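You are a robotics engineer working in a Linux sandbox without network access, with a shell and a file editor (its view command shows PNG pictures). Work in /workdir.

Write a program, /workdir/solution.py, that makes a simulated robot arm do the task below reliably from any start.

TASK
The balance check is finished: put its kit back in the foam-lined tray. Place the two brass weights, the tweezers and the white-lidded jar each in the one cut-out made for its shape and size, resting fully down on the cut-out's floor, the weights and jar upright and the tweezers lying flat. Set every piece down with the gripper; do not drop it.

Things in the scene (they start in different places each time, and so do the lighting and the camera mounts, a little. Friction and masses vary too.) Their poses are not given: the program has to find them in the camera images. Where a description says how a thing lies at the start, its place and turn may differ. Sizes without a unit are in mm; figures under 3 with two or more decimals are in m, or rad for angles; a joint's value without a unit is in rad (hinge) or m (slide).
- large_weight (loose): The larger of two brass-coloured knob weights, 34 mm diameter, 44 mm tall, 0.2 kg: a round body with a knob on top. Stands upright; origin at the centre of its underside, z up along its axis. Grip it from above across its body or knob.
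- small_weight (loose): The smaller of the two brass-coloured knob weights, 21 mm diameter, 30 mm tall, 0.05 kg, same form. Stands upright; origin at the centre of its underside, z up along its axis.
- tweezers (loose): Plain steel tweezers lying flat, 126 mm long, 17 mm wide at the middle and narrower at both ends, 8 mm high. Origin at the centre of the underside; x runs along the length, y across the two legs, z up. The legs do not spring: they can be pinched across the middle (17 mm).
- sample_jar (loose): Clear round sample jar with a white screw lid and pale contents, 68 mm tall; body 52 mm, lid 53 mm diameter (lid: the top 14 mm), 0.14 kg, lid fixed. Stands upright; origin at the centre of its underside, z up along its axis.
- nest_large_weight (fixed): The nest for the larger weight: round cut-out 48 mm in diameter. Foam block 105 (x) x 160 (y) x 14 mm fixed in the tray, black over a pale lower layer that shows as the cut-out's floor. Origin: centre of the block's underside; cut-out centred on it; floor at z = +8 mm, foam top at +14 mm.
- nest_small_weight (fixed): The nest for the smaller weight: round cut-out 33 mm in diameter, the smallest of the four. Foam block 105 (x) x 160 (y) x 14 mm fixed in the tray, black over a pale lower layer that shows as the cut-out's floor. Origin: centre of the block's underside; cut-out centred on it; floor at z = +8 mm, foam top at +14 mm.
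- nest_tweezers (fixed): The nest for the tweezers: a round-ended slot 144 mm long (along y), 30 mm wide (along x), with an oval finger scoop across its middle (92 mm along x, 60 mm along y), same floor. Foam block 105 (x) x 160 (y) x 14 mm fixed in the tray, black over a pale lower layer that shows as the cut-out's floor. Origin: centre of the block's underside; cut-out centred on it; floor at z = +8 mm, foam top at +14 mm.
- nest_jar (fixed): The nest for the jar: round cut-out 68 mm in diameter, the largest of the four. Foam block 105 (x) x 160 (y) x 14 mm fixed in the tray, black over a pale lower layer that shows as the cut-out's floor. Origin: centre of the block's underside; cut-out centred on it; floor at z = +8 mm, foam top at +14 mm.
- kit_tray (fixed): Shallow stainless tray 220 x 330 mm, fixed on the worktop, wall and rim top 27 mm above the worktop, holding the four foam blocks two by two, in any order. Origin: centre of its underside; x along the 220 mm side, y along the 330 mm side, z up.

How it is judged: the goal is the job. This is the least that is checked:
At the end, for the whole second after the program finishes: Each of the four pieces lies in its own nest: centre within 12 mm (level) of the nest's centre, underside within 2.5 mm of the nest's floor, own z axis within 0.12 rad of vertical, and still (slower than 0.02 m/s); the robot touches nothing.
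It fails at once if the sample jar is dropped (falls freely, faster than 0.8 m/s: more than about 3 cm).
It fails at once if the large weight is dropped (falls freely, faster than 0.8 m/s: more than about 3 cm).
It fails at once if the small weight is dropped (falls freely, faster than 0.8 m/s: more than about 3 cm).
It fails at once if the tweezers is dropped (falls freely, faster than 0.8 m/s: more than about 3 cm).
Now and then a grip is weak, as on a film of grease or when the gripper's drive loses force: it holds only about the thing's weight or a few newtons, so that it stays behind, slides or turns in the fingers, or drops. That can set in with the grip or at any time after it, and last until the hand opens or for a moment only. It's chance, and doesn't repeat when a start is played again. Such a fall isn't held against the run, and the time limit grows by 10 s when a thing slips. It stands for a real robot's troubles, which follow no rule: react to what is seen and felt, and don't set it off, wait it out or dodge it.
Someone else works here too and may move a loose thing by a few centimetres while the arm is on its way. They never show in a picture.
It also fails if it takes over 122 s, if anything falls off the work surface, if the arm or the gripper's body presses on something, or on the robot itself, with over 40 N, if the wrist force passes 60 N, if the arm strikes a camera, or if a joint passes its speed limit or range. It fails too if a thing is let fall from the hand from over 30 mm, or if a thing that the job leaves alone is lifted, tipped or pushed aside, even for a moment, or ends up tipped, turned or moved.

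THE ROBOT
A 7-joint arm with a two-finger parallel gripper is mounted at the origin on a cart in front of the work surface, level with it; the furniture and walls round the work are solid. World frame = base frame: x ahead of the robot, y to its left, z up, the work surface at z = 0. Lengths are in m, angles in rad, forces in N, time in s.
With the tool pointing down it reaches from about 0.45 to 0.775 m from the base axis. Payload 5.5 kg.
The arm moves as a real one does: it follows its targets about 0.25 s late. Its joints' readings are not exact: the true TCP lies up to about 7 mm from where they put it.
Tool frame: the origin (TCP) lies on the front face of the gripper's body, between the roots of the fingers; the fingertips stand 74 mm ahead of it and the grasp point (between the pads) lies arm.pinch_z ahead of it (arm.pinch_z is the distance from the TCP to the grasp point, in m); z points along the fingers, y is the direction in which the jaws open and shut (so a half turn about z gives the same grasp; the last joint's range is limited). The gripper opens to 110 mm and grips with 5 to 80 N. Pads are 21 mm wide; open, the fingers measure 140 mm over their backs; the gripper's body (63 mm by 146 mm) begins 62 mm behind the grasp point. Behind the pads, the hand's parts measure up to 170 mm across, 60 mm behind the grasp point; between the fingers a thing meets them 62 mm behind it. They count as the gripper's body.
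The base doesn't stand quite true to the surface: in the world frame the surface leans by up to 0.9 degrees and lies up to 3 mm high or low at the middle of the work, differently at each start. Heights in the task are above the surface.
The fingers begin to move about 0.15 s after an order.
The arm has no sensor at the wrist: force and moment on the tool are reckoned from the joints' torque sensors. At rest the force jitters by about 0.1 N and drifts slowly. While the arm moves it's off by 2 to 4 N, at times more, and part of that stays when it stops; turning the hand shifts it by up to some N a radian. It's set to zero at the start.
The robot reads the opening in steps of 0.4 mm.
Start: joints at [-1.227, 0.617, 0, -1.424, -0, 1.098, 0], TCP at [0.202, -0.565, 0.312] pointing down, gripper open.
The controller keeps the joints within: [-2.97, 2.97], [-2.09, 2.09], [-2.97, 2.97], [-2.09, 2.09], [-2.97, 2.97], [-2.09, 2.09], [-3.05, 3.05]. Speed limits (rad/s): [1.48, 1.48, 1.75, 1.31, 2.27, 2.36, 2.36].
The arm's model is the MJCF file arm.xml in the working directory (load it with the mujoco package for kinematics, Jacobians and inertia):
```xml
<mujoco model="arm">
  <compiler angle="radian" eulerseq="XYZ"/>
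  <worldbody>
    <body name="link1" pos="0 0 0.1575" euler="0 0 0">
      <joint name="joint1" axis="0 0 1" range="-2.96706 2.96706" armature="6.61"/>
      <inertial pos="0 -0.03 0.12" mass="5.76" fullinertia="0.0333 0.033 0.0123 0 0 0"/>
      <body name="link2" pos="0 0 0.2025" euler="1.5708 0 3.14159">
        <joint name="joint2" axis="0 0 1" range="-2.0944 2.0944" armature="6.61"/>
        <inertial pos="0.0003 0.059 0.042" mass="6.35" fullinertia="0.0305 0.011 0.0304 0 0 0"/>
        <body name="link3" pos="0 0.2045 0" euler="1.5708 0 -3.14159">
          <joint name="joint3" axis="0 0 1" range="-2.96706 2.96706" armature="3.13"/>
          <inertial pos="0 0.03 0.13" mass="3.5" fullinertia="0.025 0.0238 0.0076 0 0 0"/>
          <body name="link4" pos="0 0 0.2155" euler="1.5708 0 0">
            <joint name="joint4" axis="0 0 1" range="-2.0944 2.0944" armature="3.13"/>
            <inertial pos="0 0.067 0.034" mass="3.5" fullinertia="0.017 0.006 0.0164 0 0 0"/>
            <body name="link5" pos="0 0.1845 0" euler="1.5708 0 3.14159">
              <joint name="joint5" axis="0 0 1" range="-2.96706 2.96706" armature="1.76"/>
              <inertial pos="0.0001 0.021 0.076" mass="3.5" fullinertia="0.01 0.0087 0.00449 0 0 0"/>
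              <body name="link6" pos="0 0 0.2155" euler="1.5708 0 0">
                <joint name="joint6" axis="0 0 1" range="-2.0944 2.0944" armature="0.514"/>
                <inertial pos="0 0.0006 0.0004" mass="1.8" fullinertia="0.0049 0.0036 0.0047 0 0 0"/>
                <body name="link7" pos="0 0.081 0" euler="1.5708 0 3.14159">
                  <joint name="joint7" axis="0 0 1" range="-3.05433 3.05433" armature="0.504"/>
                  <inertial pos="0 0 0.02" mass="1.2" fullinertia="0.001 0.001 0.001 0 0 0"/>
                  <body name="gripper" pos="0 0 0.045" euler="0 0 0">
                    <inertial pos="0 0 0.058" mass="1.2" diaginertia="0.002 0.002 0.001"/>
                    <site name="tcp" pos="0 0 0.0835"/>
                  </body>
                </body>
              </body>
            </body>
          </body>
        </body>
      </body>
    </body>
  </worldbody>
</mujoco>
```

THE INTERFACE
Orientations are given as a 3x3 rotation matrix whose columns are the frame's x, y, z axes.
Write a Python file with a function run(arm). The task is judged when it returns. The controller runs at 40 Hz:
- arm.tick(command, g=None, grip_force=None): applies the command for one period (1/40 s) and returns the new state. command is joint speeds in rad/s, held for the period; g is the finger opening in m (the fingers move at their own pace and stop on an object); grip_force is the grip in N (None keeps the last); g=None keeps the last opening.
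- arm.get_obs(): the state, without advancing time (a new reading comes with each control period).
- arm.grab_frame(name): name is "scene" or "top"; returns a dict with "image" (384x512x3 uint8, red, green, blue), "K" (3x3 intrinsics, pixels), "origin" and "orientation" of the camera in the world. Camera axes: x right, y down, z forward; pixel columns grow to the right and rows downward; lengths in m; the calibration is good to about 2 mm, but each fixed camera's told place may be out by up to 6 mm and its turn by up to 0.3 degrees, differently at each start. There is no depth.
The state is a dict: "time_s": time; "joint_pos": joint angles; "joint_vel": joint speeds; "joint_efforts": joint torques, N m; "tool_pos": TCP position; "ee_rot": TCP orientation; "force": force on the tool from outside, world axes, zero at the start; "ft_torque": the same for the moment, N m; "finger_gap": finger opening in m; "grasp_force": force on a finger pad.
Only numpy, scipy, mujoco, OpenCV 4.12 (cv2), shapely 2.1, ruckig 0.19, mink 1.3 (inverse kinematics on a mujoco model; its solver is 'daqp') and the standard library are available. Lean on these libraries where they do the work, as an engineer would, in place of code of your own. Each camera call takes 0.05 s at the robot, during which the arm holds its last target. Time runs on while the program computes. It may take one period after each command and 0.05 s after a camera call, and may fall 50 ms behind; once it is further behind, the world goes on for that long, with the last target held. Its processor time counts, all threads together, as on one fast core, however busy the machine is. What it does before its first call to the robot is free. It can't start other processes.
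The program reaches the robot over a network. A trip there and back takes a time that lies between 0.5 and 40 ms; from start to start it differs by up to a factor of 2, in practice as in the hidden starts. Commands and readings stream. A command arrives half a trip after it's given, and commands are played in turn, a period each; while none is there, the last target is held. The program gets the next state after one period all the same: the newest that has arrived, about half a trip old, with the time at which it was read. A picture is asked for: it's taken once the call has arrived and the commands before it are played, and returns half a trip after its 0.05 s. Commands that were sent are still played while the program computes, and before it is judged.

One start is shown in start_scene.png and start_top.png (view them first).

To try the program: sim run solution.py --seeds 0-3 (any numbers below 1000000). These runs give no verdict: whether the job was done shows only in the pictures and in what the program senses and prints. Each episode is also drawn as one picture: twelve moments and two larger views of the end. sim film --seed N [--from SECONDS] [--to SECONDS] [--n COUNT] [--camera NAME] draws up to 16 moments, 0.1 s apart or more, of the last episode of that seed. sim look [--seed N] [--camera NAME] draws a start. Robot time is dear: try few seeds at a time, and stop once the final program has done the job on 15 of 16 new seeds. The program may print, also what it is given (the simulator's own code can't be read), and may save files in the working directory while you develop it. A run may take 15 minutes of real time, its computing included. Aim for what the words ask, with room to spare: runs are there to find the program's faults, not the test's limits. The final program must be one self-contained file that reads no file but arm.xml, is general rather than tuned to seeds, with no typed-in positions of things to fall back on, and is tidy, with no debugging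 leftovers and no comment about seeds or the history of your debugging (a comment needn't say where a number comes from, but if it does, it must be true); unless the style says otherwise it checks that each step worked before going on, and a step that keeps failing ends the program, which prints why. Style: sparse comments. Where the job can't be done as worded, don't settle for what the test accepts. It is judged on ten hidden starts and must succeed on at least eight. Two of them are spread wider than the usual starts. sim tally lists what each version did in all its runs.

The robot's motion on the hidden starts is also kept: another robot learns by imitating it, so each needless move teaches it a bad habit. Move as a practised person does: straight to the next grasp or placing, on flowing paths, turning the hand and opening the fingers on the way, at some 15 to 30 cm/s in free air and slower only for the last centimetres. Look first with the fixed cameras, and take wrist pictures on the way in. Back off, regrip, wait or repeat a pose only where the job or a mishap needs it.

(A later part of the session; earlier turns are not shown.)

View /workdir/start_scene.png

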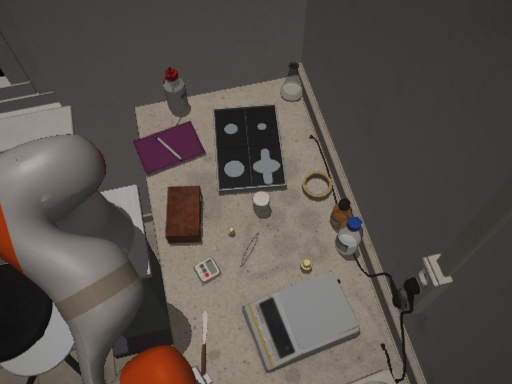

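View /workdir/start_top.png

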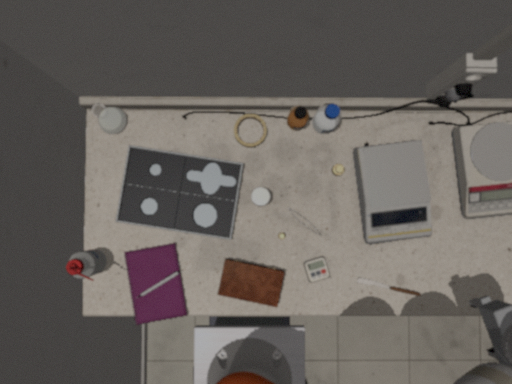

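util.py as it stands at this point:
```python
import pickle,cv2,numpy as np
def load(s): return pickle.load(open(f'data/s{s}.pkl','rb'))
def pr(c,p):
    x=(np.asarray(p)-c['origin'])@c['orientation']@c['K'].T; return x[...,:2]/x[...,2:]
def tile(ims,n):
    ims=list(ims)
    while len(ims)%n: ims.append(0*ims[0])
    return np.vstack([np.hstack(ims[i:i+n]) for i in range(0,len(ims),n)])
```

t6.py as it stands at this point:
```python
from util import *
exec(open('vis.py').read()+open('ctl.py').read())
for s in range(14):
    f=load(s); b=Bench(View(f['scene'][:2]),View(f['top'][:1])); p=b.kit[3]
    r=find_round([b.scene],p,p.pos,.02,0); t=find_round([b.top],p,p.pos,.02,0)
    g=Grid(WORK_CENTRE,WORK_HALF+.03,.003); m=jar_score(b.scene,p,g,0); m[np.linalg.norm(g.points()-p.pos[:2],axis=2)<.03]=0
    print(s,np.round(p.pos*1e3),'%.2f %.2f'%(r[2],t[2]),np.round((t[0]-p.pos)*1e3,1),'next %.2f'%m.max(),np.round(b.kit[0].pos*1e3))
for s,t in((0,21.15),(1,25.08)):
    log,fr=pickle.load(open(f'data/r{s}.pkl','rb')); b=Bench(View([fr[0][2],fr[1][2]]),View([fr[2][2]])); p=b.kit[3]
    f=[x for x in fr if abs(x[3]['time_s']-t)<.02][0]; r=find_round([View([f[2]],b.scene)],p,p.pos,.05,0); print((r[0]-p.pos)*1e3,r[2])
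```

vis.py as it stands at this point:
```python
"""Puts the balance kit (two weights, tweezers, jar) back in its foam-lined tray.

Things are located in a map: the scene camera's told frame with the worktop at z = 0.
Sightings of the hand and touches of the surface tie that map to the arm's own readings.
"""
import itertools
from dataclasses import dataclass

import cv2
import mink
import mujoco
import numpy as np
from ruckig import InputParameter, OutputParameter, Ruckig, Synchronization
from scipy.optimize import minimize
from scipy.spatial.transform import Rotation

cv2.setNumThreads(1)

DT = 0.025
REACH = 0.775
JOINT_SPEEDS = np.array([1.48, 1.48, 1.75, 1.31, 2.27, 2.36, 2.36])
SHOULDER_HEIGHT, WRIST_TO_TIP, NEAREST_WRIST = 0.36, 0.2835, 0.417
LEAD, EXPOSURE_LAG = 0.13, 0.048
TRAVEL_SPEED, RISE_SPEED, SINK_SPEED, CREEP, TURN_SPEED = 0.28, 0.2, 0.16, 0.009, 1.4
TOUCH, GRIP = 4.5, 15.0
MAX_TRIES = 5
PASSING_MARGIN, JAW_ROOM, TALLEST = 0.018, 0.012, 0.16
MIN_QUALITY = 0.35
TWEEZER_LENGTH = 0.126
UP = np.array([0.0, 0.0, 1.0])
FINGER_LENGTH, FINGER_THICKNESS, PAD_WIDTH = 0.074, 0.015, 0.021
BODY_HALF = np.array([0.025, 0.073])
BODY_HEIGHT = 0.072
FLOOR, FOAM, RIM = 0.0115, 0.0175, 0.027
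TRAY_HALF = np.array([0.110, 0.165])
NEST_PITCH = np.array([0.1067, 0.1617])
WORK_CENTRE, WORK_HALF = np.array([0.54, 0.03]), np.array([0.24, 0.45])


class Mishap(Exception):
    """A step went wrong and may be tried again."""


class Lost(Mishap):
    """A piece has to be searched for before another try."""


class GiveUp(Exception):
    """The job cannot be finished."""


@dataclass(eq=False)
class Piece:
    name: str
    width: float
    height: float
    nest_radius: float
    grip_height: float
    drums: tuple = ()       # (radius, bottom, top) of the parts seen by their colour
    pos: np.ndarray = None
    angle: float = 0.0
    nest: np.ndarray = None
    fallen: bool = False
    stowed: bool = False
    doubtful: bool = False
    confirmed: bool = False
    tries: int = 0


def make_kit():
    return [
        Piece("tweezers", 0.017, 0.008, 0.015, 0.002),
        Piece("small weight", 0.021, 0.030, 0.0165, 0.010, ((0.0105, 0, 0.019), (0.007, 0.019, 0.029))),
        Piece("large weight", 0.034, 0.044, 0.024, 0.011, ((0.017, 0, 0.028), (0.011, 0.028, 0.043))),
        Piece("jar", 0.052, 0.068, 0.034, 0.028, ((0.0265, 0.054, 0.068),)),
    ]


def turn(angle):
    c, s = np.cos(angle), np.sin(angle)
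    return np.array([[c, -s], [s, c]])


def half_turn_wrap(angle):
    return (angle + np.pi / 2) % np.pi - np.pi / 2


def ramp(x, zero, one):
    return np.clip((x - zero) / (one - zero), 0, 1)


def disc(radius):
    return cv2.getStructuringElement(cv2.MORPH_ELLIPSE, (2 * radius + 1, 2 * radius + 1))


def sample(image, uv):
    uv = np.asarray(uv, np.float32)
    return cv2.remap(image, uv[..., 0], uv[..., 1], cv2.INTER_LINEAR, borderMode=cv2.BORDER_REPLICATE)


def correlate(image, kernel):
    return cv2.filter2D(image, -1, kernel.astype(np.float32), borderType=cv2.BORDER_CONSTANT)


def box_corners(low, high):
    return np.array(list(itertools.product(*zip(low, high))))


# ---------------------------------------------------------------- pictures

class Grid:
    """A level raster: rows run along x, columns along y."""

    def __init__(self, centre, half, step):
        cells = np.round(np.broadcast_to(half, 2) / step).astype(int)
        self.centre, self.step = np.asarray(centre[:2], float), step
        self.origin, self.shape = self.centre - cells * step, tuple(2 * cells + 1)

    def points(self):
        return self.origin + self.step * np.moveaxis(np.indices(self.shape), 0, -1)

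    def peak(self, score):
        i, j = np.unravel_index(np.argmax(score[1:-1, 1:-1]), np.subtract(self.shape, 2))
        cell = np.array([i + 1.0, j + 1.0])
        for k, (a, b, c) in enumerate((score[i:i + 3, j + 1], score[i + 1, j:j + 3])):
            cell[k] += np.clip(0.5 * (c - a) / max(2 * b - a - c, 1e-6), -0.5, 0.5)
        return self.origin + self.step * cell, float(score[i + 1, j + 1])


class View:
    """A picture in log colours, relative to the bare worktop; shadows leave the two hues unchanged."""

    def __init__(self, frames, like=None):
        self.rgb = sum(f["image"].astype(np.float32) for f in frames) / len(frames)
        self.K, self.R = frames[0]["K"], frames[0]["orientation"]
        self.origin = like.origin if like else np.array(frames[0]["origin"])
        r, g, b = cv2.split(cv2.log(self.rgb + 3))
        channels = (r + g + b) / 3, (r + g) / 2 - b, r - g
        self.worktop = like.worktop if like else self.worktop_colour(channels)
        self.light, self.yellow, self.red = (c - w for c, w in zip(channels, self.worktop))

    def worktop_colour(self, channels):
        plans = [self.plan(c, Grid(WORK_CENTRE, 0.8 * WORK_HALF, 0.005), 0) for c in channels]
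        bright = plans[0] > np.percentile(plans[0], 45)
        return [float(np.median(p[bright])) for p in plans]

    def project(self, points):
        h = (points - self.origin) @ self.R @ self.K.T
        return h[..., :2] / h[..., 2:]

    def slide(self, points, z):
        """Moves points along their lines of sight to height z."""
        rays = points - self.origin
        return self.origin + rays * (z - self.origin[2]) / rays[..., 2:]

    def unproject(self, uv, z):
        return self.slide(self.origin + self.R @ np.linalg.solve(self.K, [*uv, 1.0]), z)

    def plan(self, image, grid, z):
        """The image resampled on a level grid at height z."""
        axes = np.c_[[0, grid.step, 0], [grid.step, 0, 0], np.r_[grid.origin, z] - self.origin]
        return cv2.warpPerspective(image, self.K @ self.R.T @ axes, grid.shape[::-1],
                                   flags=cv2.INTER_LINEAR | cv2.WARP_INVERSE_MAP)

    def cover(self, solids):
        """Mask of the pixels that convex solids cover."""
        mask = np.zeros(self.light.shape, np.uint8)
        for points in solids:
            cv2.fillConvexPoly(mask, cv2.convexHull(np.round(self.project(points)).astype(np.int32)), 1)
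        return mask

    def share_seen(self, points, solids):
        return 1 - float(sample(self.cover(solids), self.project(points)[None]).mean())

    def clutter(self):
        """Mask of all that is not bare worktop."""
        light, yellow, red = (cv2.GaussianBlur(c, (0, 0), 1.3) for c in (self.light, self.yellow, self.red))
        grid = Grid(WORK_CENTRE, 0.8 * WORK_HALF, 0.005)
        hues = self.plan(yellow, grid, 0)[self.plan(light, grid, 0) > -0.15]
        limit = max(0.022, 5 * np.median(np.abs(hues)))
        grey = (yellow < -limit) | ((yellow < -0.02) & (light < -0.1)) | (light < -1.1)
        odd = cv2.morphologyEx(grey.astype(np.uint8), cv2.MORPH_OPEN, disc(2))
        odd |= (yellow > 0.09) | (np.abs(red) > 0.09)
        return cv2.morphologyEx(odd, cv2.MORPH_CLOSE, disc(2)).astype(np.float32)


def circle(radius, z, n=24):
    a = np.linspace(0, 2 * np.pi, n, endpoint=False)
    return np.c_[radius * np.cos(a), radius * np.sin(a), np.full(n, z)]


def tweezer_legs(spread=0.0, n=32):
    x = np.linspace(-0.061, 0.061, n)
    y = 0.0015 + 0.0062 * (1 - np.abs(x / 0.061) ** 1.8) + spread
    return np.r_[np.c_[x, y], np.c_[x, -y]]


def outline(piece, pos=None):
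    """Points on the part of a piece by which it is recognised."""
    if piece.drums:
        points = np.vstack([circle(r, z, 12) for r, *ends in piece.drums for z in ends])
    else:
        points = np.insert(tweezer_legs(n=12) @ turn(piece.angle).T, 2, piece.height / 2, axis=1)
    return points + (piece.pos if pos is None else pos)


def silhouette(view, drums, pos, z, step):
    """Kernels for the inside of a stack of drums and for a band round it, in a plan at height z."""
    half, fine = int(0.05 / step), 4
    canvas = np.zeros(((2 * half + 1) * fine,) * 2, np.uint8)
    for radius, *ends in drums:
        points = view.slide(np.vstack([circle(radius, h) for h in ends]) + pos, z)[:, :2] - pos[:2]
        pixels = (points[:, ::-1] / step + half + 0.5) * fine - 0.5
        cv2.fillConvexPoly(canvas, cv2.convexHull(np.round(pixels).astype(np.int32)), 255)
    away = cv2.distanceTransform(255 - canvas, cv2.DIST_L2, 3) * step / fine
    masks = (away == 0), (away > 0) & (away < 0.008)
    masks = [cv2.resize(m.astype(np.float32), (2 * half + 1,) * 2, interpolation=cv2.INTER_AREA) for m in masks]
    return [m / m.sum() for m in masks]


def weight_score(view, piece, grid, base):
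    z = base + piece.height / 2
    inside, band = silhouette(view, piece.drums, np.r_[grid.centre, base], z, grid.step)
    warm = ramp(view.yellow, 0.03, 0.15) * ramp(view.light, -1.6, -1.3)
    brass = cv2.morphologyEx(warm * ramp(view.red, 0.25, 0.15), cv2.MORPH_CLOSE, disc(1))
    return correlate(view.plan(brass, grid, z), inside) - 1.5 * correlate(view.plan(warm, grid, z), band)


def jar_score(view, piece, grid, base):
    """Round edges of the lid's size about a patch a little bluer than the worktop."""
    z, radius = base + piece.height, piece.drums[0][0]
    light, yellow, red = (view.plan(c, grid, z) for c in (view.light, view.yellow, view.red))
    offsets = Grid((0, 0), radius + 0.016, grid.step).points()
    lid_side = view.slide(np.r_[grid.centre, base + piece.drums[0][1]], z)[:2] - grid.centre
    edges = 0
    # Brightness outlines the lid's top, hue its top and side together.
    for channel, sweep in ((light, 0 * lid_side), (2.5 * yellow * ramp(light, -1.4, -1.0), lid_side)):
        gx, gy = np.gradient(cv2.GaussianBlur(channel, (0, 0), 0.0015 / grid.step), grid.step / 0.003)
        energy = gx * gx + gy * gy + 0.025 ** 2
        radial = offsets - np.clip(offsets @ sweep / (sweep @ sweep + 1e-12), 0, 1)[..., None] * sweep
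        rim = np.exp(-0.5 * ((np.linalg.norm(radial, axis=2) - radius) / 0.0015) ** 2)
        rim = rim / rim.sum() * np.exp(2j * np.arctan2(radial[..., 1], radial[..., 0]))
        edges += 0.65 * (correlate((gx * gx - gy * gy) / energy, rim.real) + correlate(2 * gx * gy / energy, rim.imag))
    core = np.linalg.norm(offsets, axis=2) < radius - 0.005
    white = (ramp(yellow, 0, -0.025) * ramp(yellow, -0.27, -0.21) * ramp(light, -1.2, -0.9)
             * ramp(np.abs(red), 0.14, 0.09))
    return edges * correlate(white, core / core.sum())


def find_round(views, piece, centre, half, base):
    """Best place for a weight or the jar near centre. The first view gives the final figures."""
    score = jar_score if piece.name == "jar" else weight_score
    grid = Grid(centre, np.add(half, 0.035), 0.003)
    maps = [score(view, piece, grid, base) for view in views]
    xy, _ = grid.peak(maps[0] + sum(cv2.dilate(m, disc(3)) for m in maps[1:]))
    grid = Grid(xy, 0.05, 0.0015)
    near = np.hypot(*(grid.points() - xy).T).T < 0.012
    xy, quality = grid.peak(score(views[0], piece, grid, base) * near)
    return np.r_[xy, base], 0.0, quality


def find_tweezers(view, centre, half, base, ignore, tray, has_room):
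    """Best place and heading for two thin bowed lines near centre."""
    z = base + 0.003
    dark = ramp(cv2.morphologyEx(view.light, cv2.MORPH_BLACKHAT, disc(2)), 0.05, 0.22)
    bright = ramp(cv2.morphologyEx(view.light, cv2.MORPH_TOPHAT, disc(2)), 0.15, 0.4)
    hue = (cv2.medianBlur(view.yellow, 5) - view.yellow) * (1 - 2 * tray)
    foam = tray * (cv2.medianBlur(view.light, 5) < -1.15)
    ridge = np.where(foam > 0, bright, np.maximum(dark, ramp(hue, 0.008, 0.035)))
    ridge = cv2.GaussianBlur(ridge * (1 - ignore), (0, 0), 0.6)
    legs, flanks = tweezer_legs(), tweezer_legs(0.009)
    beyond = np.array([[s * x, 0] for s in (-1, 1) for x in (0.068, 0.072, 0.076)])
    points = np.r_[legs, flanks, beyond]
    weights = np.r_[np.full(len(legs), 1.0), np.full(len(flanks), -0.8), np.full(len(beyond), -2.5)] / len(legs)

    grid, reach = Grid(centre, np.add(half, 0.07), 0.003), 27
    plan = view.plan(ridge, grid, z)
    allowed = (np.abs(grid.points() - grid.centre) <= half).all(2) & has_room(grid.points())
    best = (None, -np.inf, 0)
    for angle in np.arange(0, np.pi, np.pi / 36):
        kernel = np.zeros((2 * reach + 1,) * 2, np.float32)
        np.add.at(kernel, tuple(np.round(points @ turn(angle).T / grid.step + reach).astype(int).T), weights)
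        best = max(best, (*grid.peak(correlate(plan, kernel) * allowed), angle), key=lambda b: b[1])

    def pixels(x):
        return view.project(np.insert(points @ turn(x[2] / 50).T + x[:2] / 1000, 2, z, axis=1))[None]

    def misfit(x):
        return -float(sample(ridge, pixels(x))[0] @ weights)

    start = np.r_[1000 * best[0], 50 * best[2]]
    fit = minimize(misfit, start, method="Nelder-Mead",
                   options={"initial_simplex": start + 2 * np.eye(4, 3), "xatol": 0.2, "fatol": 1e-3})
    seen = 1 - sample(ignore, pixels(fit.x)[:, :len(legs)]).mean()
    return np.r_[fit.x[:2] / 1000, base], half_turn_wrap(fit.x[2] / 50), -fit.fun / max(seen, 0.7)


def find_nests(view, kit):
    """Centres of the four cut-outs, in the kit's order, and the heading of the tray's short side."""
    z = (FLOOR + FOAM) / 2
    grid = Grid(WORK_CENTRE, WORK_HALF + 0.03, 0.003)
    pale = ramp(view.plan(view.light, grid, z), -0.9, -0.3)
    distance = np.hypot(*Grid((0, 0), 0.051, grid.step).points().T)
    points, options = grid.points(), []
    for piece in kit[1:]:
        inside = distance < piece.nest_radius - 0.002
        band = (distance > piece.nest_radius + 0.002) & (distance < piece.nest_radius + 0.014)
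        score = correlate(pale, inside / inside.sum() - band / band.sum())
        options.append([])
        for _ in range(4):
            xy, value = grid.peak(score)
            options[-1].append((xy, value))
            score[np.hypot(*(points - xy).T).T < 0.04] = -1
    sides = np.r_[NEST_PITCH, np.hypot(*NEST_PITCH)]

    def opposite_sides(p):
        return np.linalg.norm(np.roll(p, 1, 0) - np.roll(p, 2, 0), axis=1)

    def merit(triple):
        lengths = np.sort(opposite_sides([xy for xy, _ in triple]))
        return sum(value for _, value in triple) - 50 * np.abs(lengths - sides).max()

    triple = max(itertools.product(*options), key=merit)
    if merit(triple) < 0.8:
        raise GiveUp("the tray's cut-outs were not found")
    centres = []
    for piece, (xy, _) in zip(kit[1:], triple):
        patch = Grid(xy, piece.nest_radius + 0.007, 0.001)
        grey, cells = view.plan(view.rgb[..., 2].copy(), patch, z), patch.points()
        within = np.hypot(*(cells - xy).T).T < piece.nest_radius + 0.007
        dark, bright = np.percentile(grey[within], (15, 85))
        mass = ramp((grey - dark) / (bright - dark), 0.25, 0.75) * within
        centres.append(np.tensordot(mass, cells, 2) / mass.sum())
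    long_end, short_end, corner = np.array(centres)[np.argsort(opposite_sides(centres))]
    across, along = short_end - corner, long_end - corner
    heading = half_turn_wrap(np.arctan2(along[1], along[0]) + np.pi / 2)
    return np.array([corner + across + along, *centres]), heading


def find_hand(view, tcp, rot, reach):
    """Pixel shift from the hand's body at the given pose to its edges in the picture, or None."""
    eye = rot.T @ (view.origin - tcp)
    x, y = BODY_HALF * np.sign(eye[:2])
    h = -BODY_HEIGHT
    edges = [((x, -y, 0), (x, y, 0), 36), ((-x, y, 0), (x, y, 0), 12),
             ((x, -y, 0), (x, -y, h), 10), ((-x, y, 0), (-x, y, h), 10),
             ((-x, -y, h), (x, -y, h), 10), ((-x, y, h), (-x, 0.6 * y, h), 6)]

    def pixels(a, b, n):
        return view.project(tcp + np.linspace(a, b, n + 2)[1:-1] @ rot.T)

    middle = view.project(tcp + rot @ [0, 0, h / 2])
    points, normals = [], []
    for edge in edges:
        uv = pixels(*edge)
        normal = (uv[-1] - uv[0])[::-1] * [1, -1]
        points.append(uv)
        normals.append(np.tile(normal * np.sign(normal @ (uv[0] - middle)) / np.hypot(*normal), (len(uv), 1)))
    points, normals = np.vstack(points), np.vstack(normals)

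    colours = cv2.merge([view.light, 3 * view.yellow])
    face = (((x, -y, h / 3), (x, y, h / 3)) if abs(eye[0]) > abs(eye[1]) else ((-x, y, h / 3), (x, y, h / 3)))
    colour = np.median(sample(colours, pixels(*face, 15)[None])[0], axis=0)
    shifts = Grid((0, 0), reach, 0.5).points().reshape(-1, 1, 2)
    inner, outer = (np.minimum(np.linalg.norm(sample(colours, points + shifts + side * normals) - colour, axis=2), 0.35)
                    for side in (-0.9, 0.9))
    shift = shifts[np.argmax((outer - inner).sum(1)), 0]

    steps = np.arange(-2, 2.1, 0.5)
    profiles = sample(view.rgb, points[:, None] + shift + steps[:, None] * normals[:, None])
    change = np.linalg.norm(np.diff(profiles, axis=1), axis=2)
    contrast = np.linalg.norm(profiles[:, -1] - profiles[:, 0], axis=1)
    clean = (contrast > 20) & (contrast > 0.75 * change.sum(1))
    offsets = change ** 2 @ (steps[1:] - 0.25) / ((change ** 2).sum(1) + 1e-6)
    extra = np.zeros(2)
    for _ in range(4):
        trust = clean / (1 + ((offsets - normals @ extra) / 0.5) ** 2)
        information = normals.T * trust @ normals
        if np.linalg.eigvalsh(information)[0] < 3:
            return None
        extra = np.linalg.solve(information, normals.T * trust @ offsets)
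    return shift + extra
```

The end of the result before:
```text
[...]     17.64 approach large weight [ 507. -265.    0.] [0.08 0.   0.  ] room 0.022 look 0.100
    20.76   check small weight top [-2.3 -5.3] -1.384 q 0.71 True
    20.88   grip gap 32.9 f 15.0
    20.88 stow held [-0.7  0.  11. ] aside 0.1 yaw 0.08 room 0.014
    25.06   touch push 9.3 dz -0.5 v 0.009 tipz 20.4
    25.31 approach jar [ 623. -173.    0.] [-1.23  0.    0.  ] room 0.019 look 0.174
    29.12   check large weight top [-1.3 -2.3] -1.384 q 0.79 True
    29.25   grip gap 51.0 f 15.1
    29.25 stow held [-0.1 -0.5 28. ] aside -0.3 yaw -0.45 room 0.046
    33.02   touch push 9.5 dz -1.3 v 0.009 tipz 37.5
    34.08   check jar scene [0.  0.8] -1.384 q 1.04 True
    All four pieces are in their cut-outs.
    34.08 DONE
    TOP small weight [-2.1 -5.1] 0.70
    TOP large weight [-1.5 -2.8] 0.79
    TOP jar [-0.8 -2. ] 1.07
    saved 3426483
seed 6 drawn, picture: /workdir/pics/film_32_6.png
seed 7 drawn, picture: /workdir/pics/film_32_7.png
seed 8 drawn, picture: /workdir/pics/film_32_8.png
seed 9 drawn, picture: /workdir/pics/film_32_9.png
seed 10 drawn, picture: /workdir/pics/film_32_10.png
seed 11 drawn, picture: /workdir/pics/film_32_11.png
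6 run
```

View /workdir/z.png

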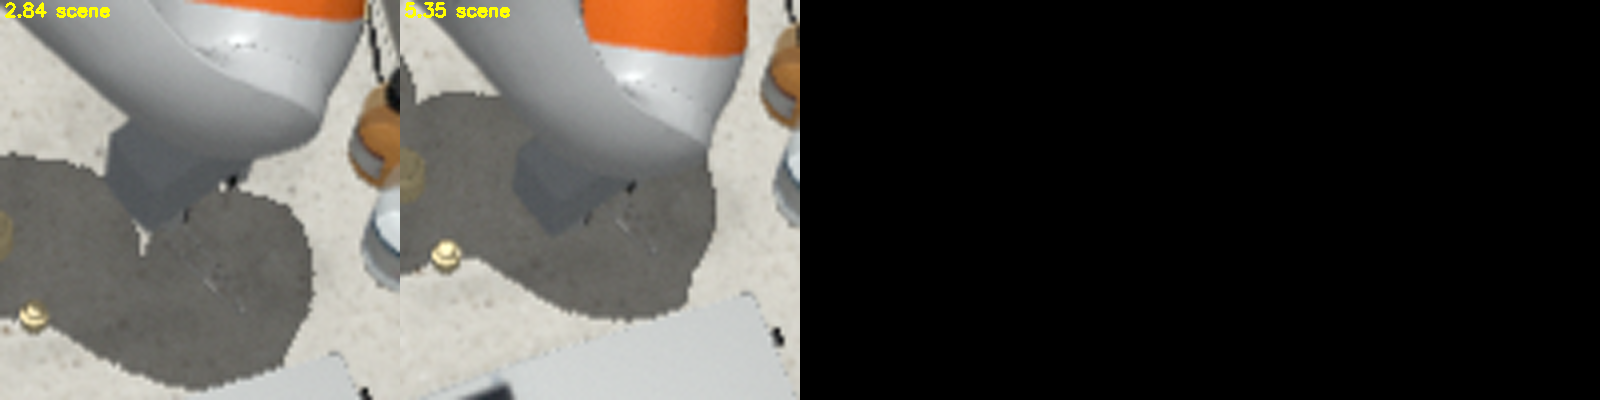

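```bash
cd /workdir; awk '/^seed (9|10|11): /{p=1} /^seed 6 drawn/{p=0} p' o.txt | grep -e "^seed" -e hand; cat > t7.py <<'E'
from util import *
import sys
exec(open('vis.py').read()+open('ctl.py').read())
m=mujoco.MjModel.from_xml_path('arm.xml'); d=mujoco.MjData(m)
def frames(s):
    log,fr=pickle.load(open(f'data/r{s}.pkl','rb')); S=View([fr[0][2],fr[1][2]]); out=[]
    for n,b,f,a in fr[3:]:
        if n!='scene' or a['tool_pos'][1]<-.38: continue
        sh=np.clip(1-.048/(a['time_s']-b['time_s']),0,1); d.qpos[:]=b['joint_pos']+sh*(a['joint_pos']-b['joint_pos']); mujoco.mj_kinematics(m,d)
        v=np.linalg.norm(a['tool_pos']-b['tool_pos'])/(a['time_s']-b['time_s'])
        out.append((a['time_s'],View([f],S),d.site_xpos[0].copy(),d.site_xmat[0].reshape(3,3).copy(),v,a['finger_gap']))
    return out
if __name__=='__main__':
  ims=[]
  for s,t in((9,2.77),(10,2.34),(10,4.55),(11,12.03),(11,13.29),(1,14.67),(1,11.58),(10,12.45),(10,19.3),(10,22.75),(10,16.17),(7,2.31)):
    t,V,p,R,v,g=min(frames(s),key=lambda x:abs(x[0]-t)); sh=find_hand(V,p,R,7); print(s,t,sh)
    u0=(V.project(p)-[40,40]).astype(int); S=6
    im=cv2.resize((255*(V.rgb[u0[1]:u0[1]+80,u0[0]:u0[0]+80,::-1]/170).clip(0,1)).astype(np.uint8),None,fx=S,fy=S,interpolation=cv2.INTER_NEAREST)
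    for q in V.project(p+box_corners((-.025,-.073,-.072),(.025,.073,0))@R.T)+(0 if sh is None else sh): cv2.circle(im,tuple(((q-u0+.5)*S).astype(int)),3,(0,0,255) if sh is not None else (255,0,0),-1)
    ims.append(im)
  cv2.imwrite('z.png',tile(ims,4))
E
python t7.py; python -c "
from util import *
cv2.imwrite('h.png',tile([cv2.resize(cv2.imread(f'pics/film_32_{s}.png')[820:980,100:310],None,fx=4,fy=4,interpolation=cv2.INTER_CUBIC) for s in (8,9,10,11)],2))"
```

View /workdir/z.png

View /workdir/h.png

```text
seed 9: ran (33.42 s, 0.42 s of it while the program computed)
    2.77   no hand
    4.72   hand [ 458. -121.   77.] d [-7.8  6.7] v 0.00
    6.56   hand [532. 144. 161.] d [-5.3  5.6] v 0.13
    8.38   hand [532. 152.  87.] d [-5.5  5.4] v 0.00
    10.92   hand [ 622. -244.  148.] d [-5.7  7.2] v 0.16
    11.49   hand [ 621. -245.   88.] d [-6.3  6.4] v 0.00
    14.10   hand [639. 149. 183.] d [-3.1  6.4] v 0.13
    15.62   hand [638. 157.  96.] d [-4.  6.] v 0.00
    18.01   hand [ 489. -237.  167.] d [-4.7  7.8] v 0.13
    18.76   hand [ 484. -247.   90.] d [-6.5  7.2] v 0.00
    21.63   hand [515. 300. 133.] d [-2.9  6.2] v 0.14
    22.74   hand [514. 308.  97.] d [-3.2  5.9] v 0.00
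    24.72   hand [507.  10. 188.] d [-4.7  7.1] v 0.11
    25.52   hand [505.  -6. 105.] d [-5.2  6.5] v 0.00
    27.68   hand [616. 310. 151.] d [-2.6  6.3] v 0.15
    28.83   hand [619. 320. 113.] d [-2.9  6.2] v 0.00
    29.77   hand [619. 320. 185.] d [-2.4  6.5] v 0.00
seed 10: ran (31.92 s, 0.47 s of it while the program computed)
    2.34   hand [ 434. -256.  216.] d [-0.5  6.8] v 0.16
    4.54   hand [ 438. -256.   77.] d [1.5 0.5] v 0.00
    8.10   hand [501. 326. 120.] d [3.9 6.5] v 0.10
    9.35   hand [498. 331.  93.] d [3.6 6.2] v 0.00
    11.82   hand [ 500. -126.  153.] d [-1.3  7.2] v 0.16
    12.46   hand [ 499. -135.   89.] d [-1.7  6.8] v 0.00
    14.93   hand [603. 306. 133.] d [2.9 6. ] v 0.12
    16.17   hand [605. 317. 101.] d [3.1 5.8] v 0.00
    18.37   hand [440. -28. 192.] d [-0.   7.6] v 0.11
    19.30   hand [433. -40.  90.] d [0.5 6.5] v 0.00
    21.23   hand [475. 163. 198.] d [1.1 6. ] v 0.12
    22.75   hand [476. 173. 102.] d [0.7 5.8] v 0.00
    24.33   hand [561.   7. 191.] d [0.5 6. ] v 0.11
    25.13   hand [567.  -7. 108.] d [-0.3  5.6] v 0.00
    26.67   hand [583. 148. 154.] d [1.6 5.9] v 0.12
    27.84   hand [583. 156. 118.] d [1.6 5.6] v 0.00
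    28.75   hand [584. 157. 185.] d [1.7 5.7] v 0.00
seed 11: ran (37.19 s, 0.36 s of it while the program computed)
    3.08   hand [508. -52. 162.] d [-11.4  -3.5] v 0.16
    5.03   hand [522. -42.  74.] d [-11.  -4.] v 0.00
    7.20   hand [597. 280. 124.] d [-10.6  -7.1] v 0.11
    8.93   hand [598. 290.  86.] d [-10.5  -6.7] v 0.00
    12.03   no hand
    13.29   no hand
    16.19   hand [463. 152. 119.] d [-10.7  -4.9] v 0.06
    17.52   hand [464. 154.  95.] d [-10.9  -5.5] v 0.00
    19.85   hand [ 518. -251.  179.] d [-10.7  -1.2] v 0.13
    20.70   hand [ 518. -263.   87.] d [-12.1  -2.1] v 0.00
    23.66   hand [495. 305. 125.] d [-9.8 -6.9] v 0.11
    25.18   hand [493. 314.  94.] d [-10.3  -7. ] v 0.00
    27.87   hand [ 632. -159.  252.] d [-10.8  -0.4] v 0.13
    29.07   hand [ 634. -171.  104.] d [-11.7  -3.7] v 0.00
    31.27   hand [572. 126. 200.] d [-9.  -5.1] v 0.12
    33.15   hand [568. 134. 111.] d [-9.7 -5.5] v 0.00
    34.08   hand [569. 134. 185.] d [-9.8 -5.9] v 0.00
9 2.775 None
10 2.3417 [-0.77386523 -2.3888996 ]
10 4.5417 [ 0.37175218 -0.41964768]
11 12.0333 [-3.96223974  0.57637245]
11 13.2917 [-4.52837751  1.43689947]
1 14.6667 [-1.09396728  0.70506016]
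1 11.5833 [-0.72312428  1.11948406]
10 12.4583 [-1.01238644 -2.01472087]
10 19.3 [-0.249274  -1.8858519]
10 22.75 [-0.13897604 -1.53362509]
10 16.1667 [ 0.50726671 -1.51572075]
7 2.3083 [-2.36860772 -0.64957004]
```

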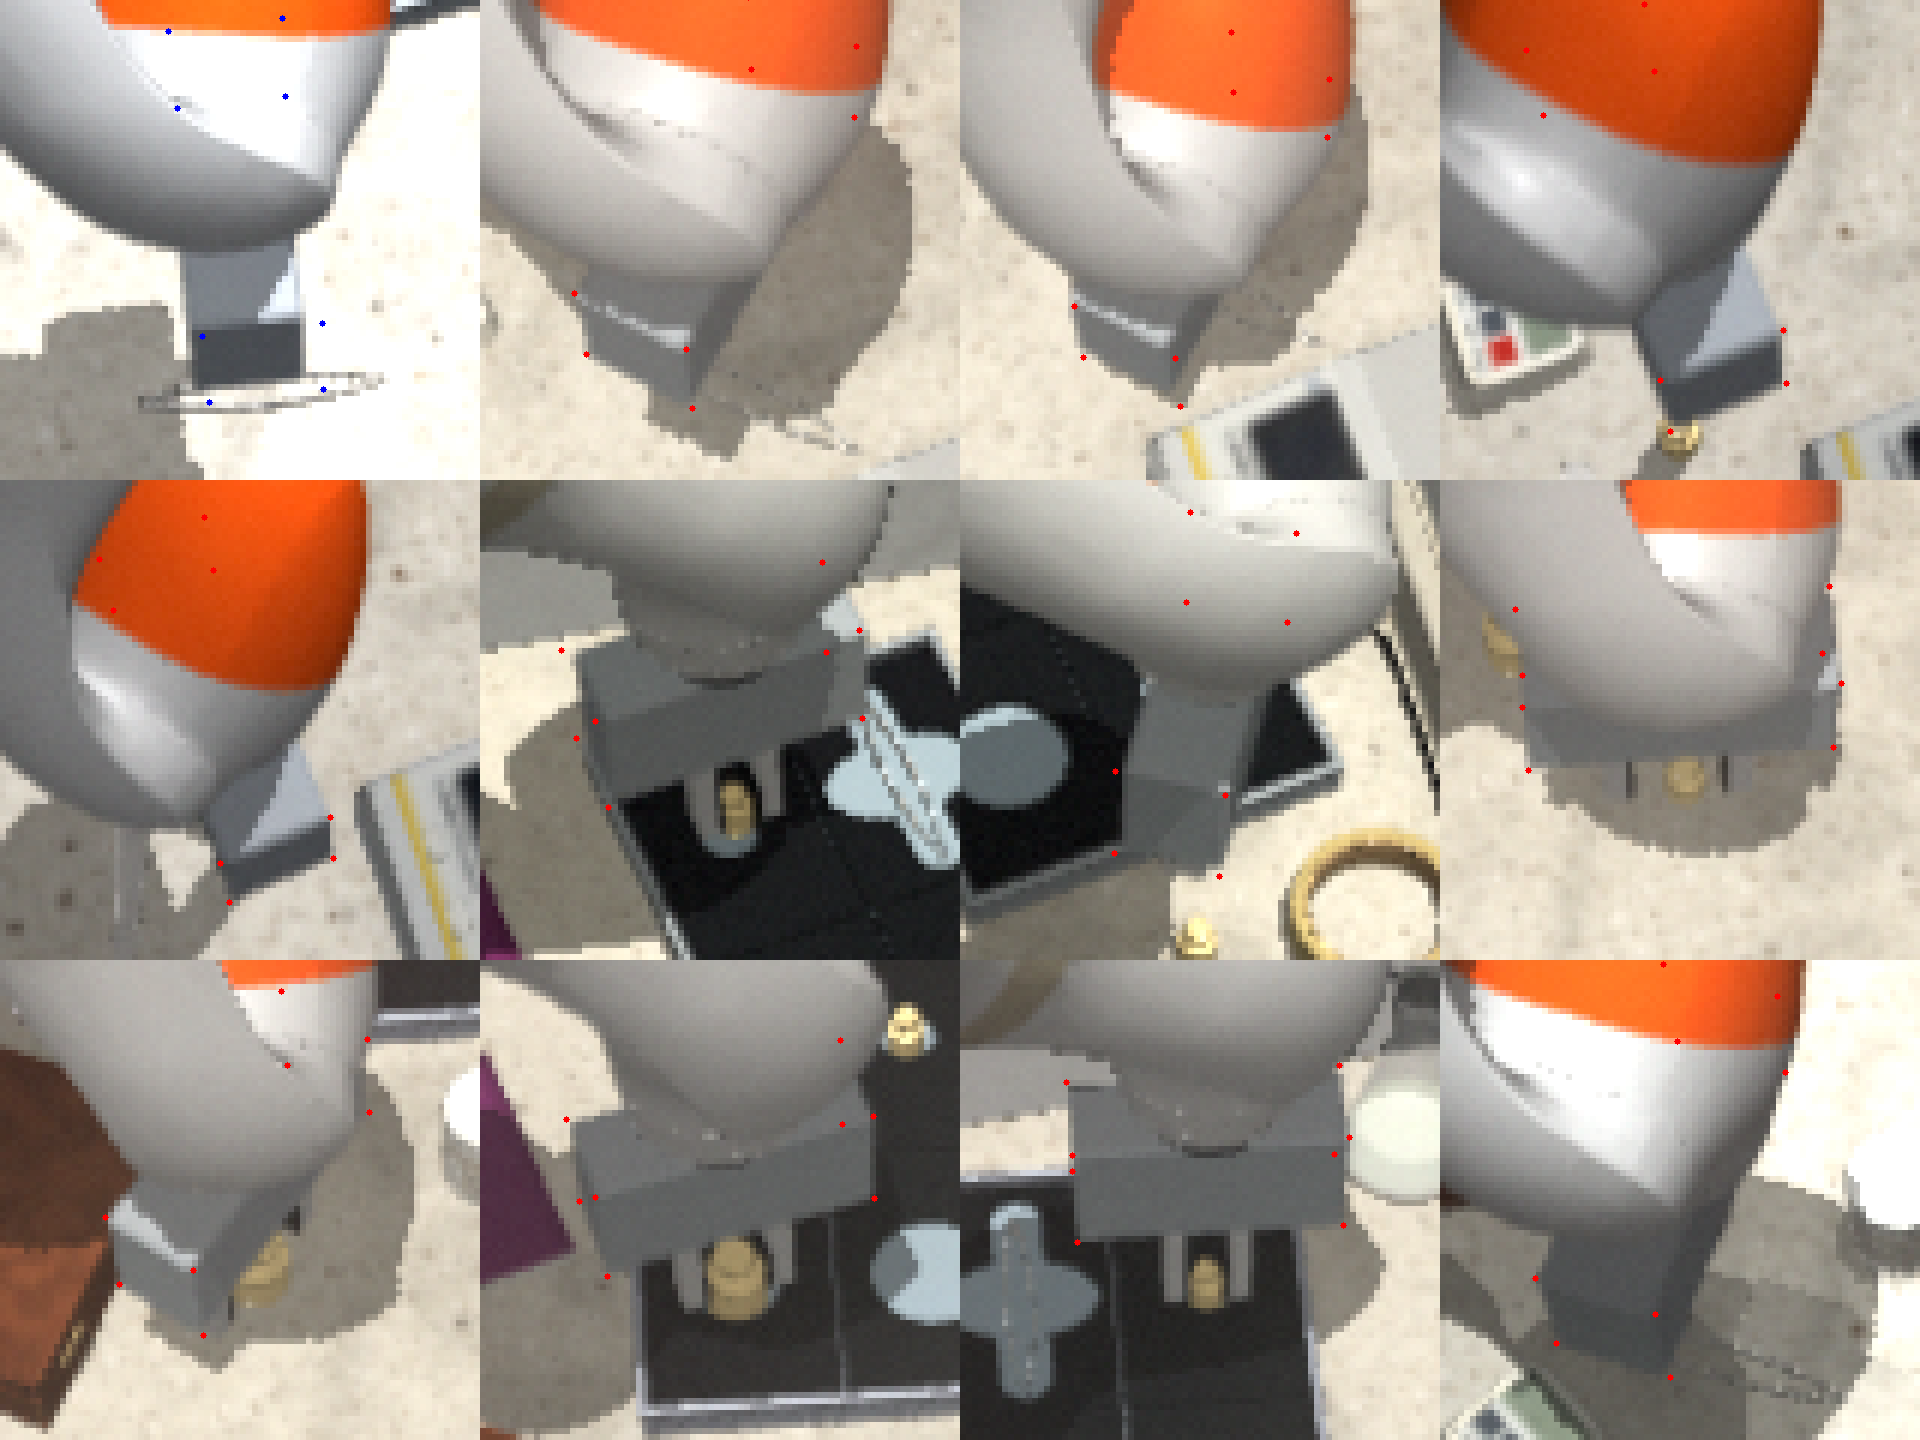

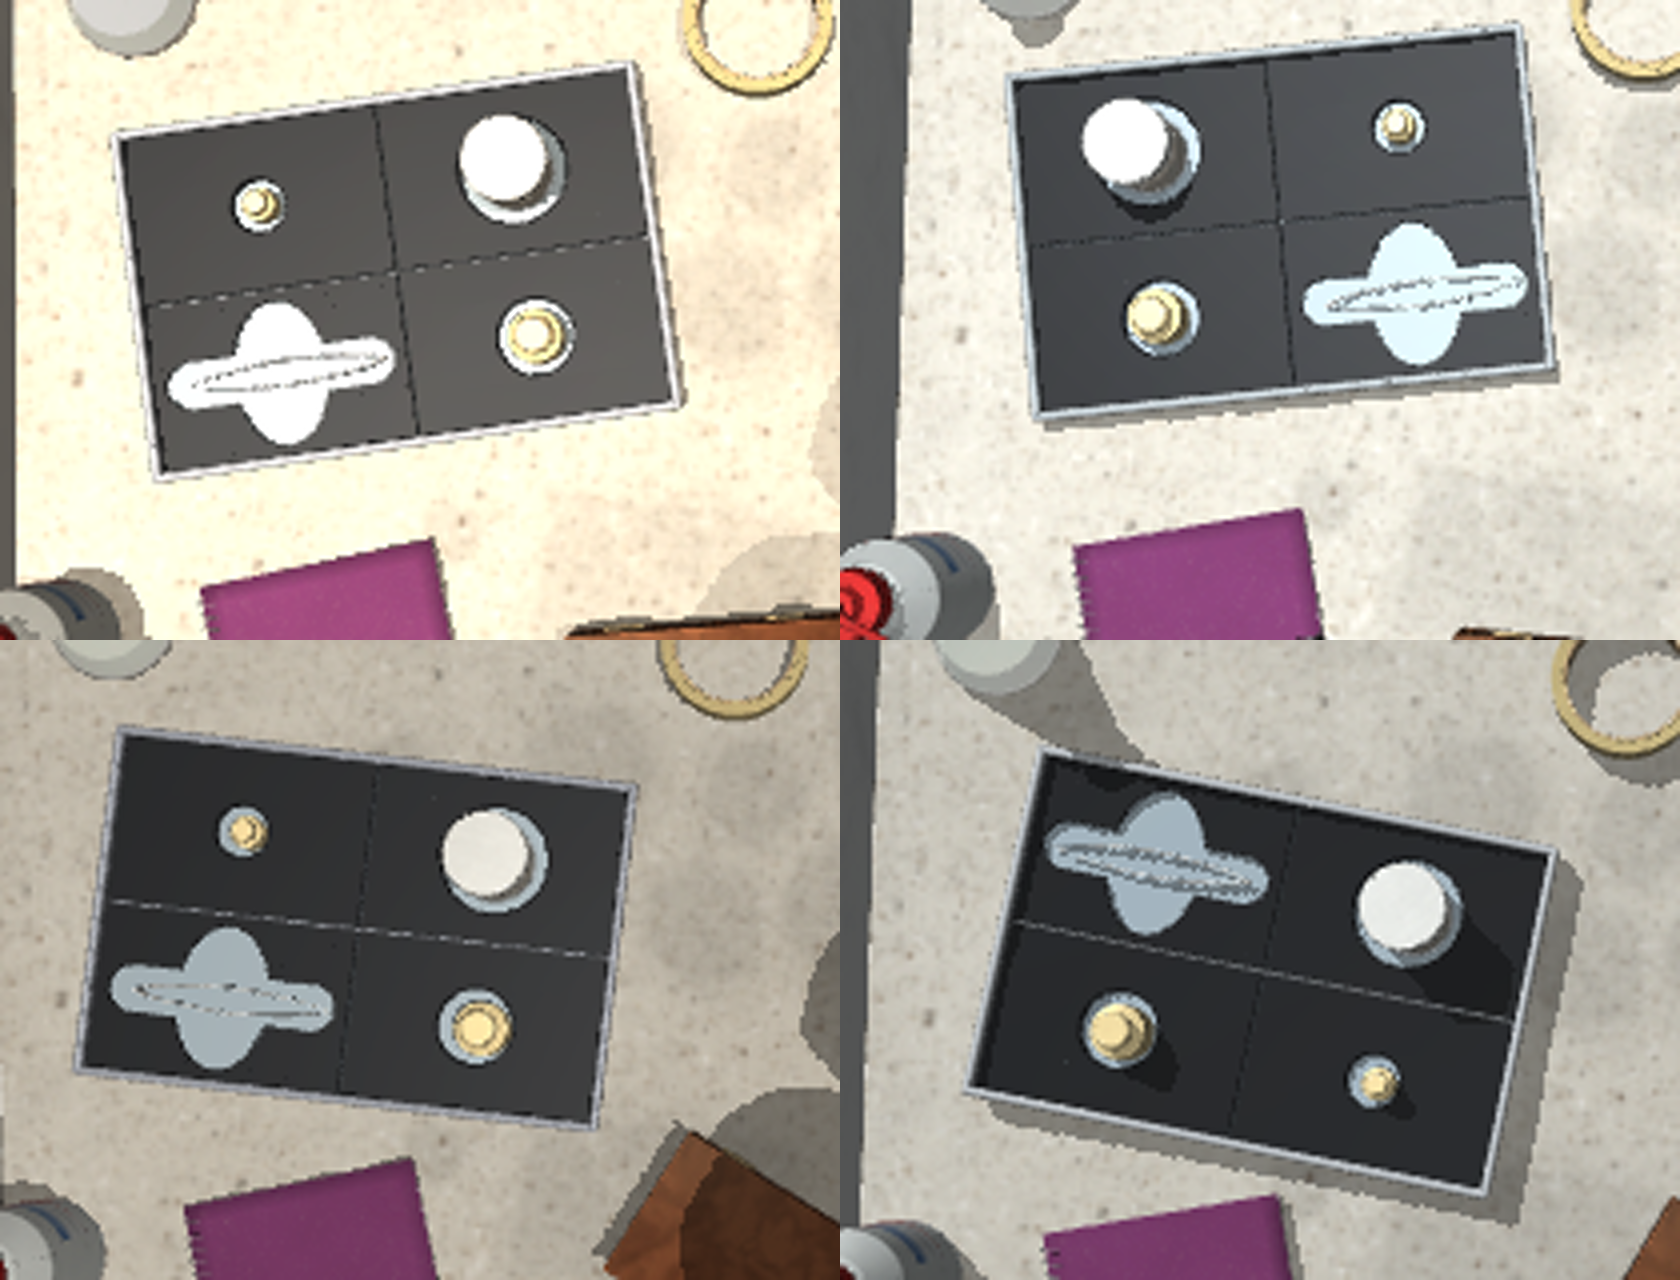

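```bash
cd /workdir; cp vis.py vis_old.py; python - <<'E'
s=open('vis.py').read()
s=s[:s.index("def find_hand")]+'''def find_hand(view, tcp, rot, reach):
    """Pixel shift from the hand's body at the given pose to its outline in the picture, and its error."""
    eye = rot.T @ (view.origin - tcp)
    x, y = BODY_HALF * np.sign(eye[:2])
    h = -BODY_HEIGHT
    corners = np.array([(x, y, 0), (x, -y, 0), (x, -y, h), (-x, -y, h), (-x, y, h), (-x, y, 0)])
    hull = cv2.convexHull(view.project(tcp + corners @ rot.T).astype(np.float32))[:, 0]
    points, normals = [], []
    for a, b in zip(hull, np.roll(hull, -1, 0)):
        length = np.hypot(*(b - a))
        uv = np.linspace(a, b, int(length) + 1)[1:-1]
        normal = (b - a)[::-1] * [1, -1] / length
        points.append(uv)
        normals.append(np.tile(normal * np.sign(normal @ (a - hull.mean(0))), (len(uv), 1)))
    points, normals = np.vstack(points), np.vstack(normals)

    # The body is the bluest part of the arm, and lighter than the foam.
    faces = np.r_[np.linspace((x, -0.8 * y, h / 4), (x, 0.8 * y, h / 4), 20),
                  np.linspace((-0.6 * x, y, h / 2), (0.6 * x, y, h / 2), 8)]
    faces = faces[:20] if abs(eye[0]) > 1.3 * abs(eye[1]) else faces[20:]
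    faces = view.project(tcp + faces @ rot.T)[None] + np.array([[[0, 0]], [[0, -1.5]], [[0, 1.5]]])
    light, yellow = (cv2.GaussianBlur(c, (0, 0), 0.6) for c in (view.light, view.yellow))
    hues, lights = sample(yellow, faces), sample(light, faces)
    body = (hues < np.percentile(hues, 70)) & (lights > -1.6)
    if not body.any():
        return None
    hue, shade = float(np.median(hues[body])), float(np.median(lights[body]))
    other = np.maximum(ramp(np.abs(yellow - hue), 0.02, 0.1), ramp(light - shade, -0.2, -0.5))
    other = np.maximum(other, 0.5 * ramp(light - shade, 0.2, 0.6))
    shifts = Grid((0, 0), reach, 0.5).points().reshape(-1, 1, 2)
    inner, outer = (sample(other, points + shifts + side * normals) for side in (-1.0, 1.0))
    shift = shifts[np.argmax((outer - inner).sum(1)), 0]

    steps = np.linspace(-2, 2, 9)
    for _ in range(2):
        uv = points[:, None] + shift + steps[:, None] * normals[:, None]
        rgb = sample(view.rgb, uv)
        colours = np.dstack([rgb.mean(2), 4 * (rgb[..., :2].mean(2) - rgb[..., 2])])
        inside, outside = colours[:, :2].mean(1), colours[:, -2:].mean(1)
        step = outside - inside
        contrast = np.linalg.norm(step, axis=1) + 1e-6
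        across = np.einsum("nsc,nc->ns", colours - inside[:, None], step) / contrast[:, None] ** 2
        offsets = 0.5 * (0.5 - across[:, 1:-1].clip(0, 1)).sum(1)
        smooth = np.abs(np.diff(across, axis=1)).sum(1) < 1.6
        clean = smooth & (contrast > 16) & (sample(other, uv[:, :2]).mean(1) < 0.6)
        extra = np.zeros(2)
        for _ in range(3):
            trust = clean / (1 + ((offsets - normals @ extra) / 0.5) ** 2)
            information = normals.T * trust @ normals + 1e-3 * np.eye(2)
            extra = np.linalg.solve(information, normals.T * trust @ offsets)
        shift = shift + extra
    error = 0.8 / np.sqrt(np.linalg.eigvalsh(information)[0])
    return (shift, error) if error < 0.6 else None
'''
open('vis.py','w').write(s)
E
cat > t8.py <<'E'
from t7 import *
import t7,glob,time
def bench(fh,verbose=True):
  R=[];miss=0;tt=0
  for s in SEEDS:
    rows=[]
    for t,V,p,Rm,v,g in FR[s]:
        t0=time.process_time(); r=fh(V,p,Rm,6.5); tt+=time.process_time()-t0
        if r is None: miss+=1; verbose and print('miss',s,t); continue
        sh,e=r if isinstance(r,tuple) else (r,0)
        rows.append([t,*p,*((V.unproject(V.project(p)+sh,p[2])-p)[:2]*1e3),v,e,np.arctan2(Rm[1,1],Rm[0,1])])
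    A=np.array(rows); X=np.array([Field.terms(a[1:4]) for a in A]); w=np.ones(len(A)); P=np.diag(1/np.array([8,2,2,.5,.5,.5])**2)
    for _ in range(8):
        W=w/(.7+8*A[:,6])**2; c=np.linalg.solve(X.T*W@X+P,X.T*W@A[:,4:6]); r=A[:,4:6]-X@c; w=1/(1+(r**2).sum(1)/(.7+8*A[:,6])**2/4)
    for a,q in zip(A,r):
        R.append([*q,a[6],a[3],a[7],a[8]])
        if verbose and np.hypot(*q)>2.2: print(s,'%.2f'%a[0],q.round(1),'v %.2f e %.2f'%(a[6],a[7]))
  R=np.array(R); rest=R[:,2]<.03
  print('n',len(R),'miss',miss,'rest rms',np.sqrt((R[rest,:2]**2).mean(0)).round(2),'moving mean',R[~rest,:2].mean(0).round(2),'sd',R[~rest,:2].std(0).round(2),'err',np.percentile(R[:,4],[10,50,90]).round(2),'ms',tt/len(R)*1e3); return R
SEEDS=[s for s in range(40) if glob.glob(f'data/r{s}.pkl') and s!=7]; FR={s:frames(s) for s in SEEDS}
old={}; exec(open('vis_old.py').read(),old); bench(old['find_hand'],False); R=bench(find_hand)
en=np.abs(np.sin(R[:,5]+.2))>.7; print('end-on',R[en,:2].mean(0),R[en,:2].std(0),en.sum())
E
python t8.py
```

```text
n 197 miss 2 rest rms [0.54 0.72] moving mean [0.32 0.29] sd [0.86 0.73] err [0. 0. 0.] ms 3.5224928934010284
2 7.97 [ 1.3 -1.9] v 0.11 e 0.20
3 2.84 [ 2.4 -1.5] v 0.16 e 0.20
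3 5.35 [ 1.6 -1.6] v 0.01 e 0.19
6 27.79 [ -1.7 -18.2] v 0.12 e 0.16
11 12.03 [1.7 1.8] v 0.13 e 0.19
n 199 miss 0 rest rms [0.47 0.37] moving mean [ 0.28 -0.01] sd [0.61 1.97] err [0.13 0.15 0.2 ] ms 3.239853015075381
end-on [0.06233358 0.02556994] [0.72663307 0.77645728] 27
```

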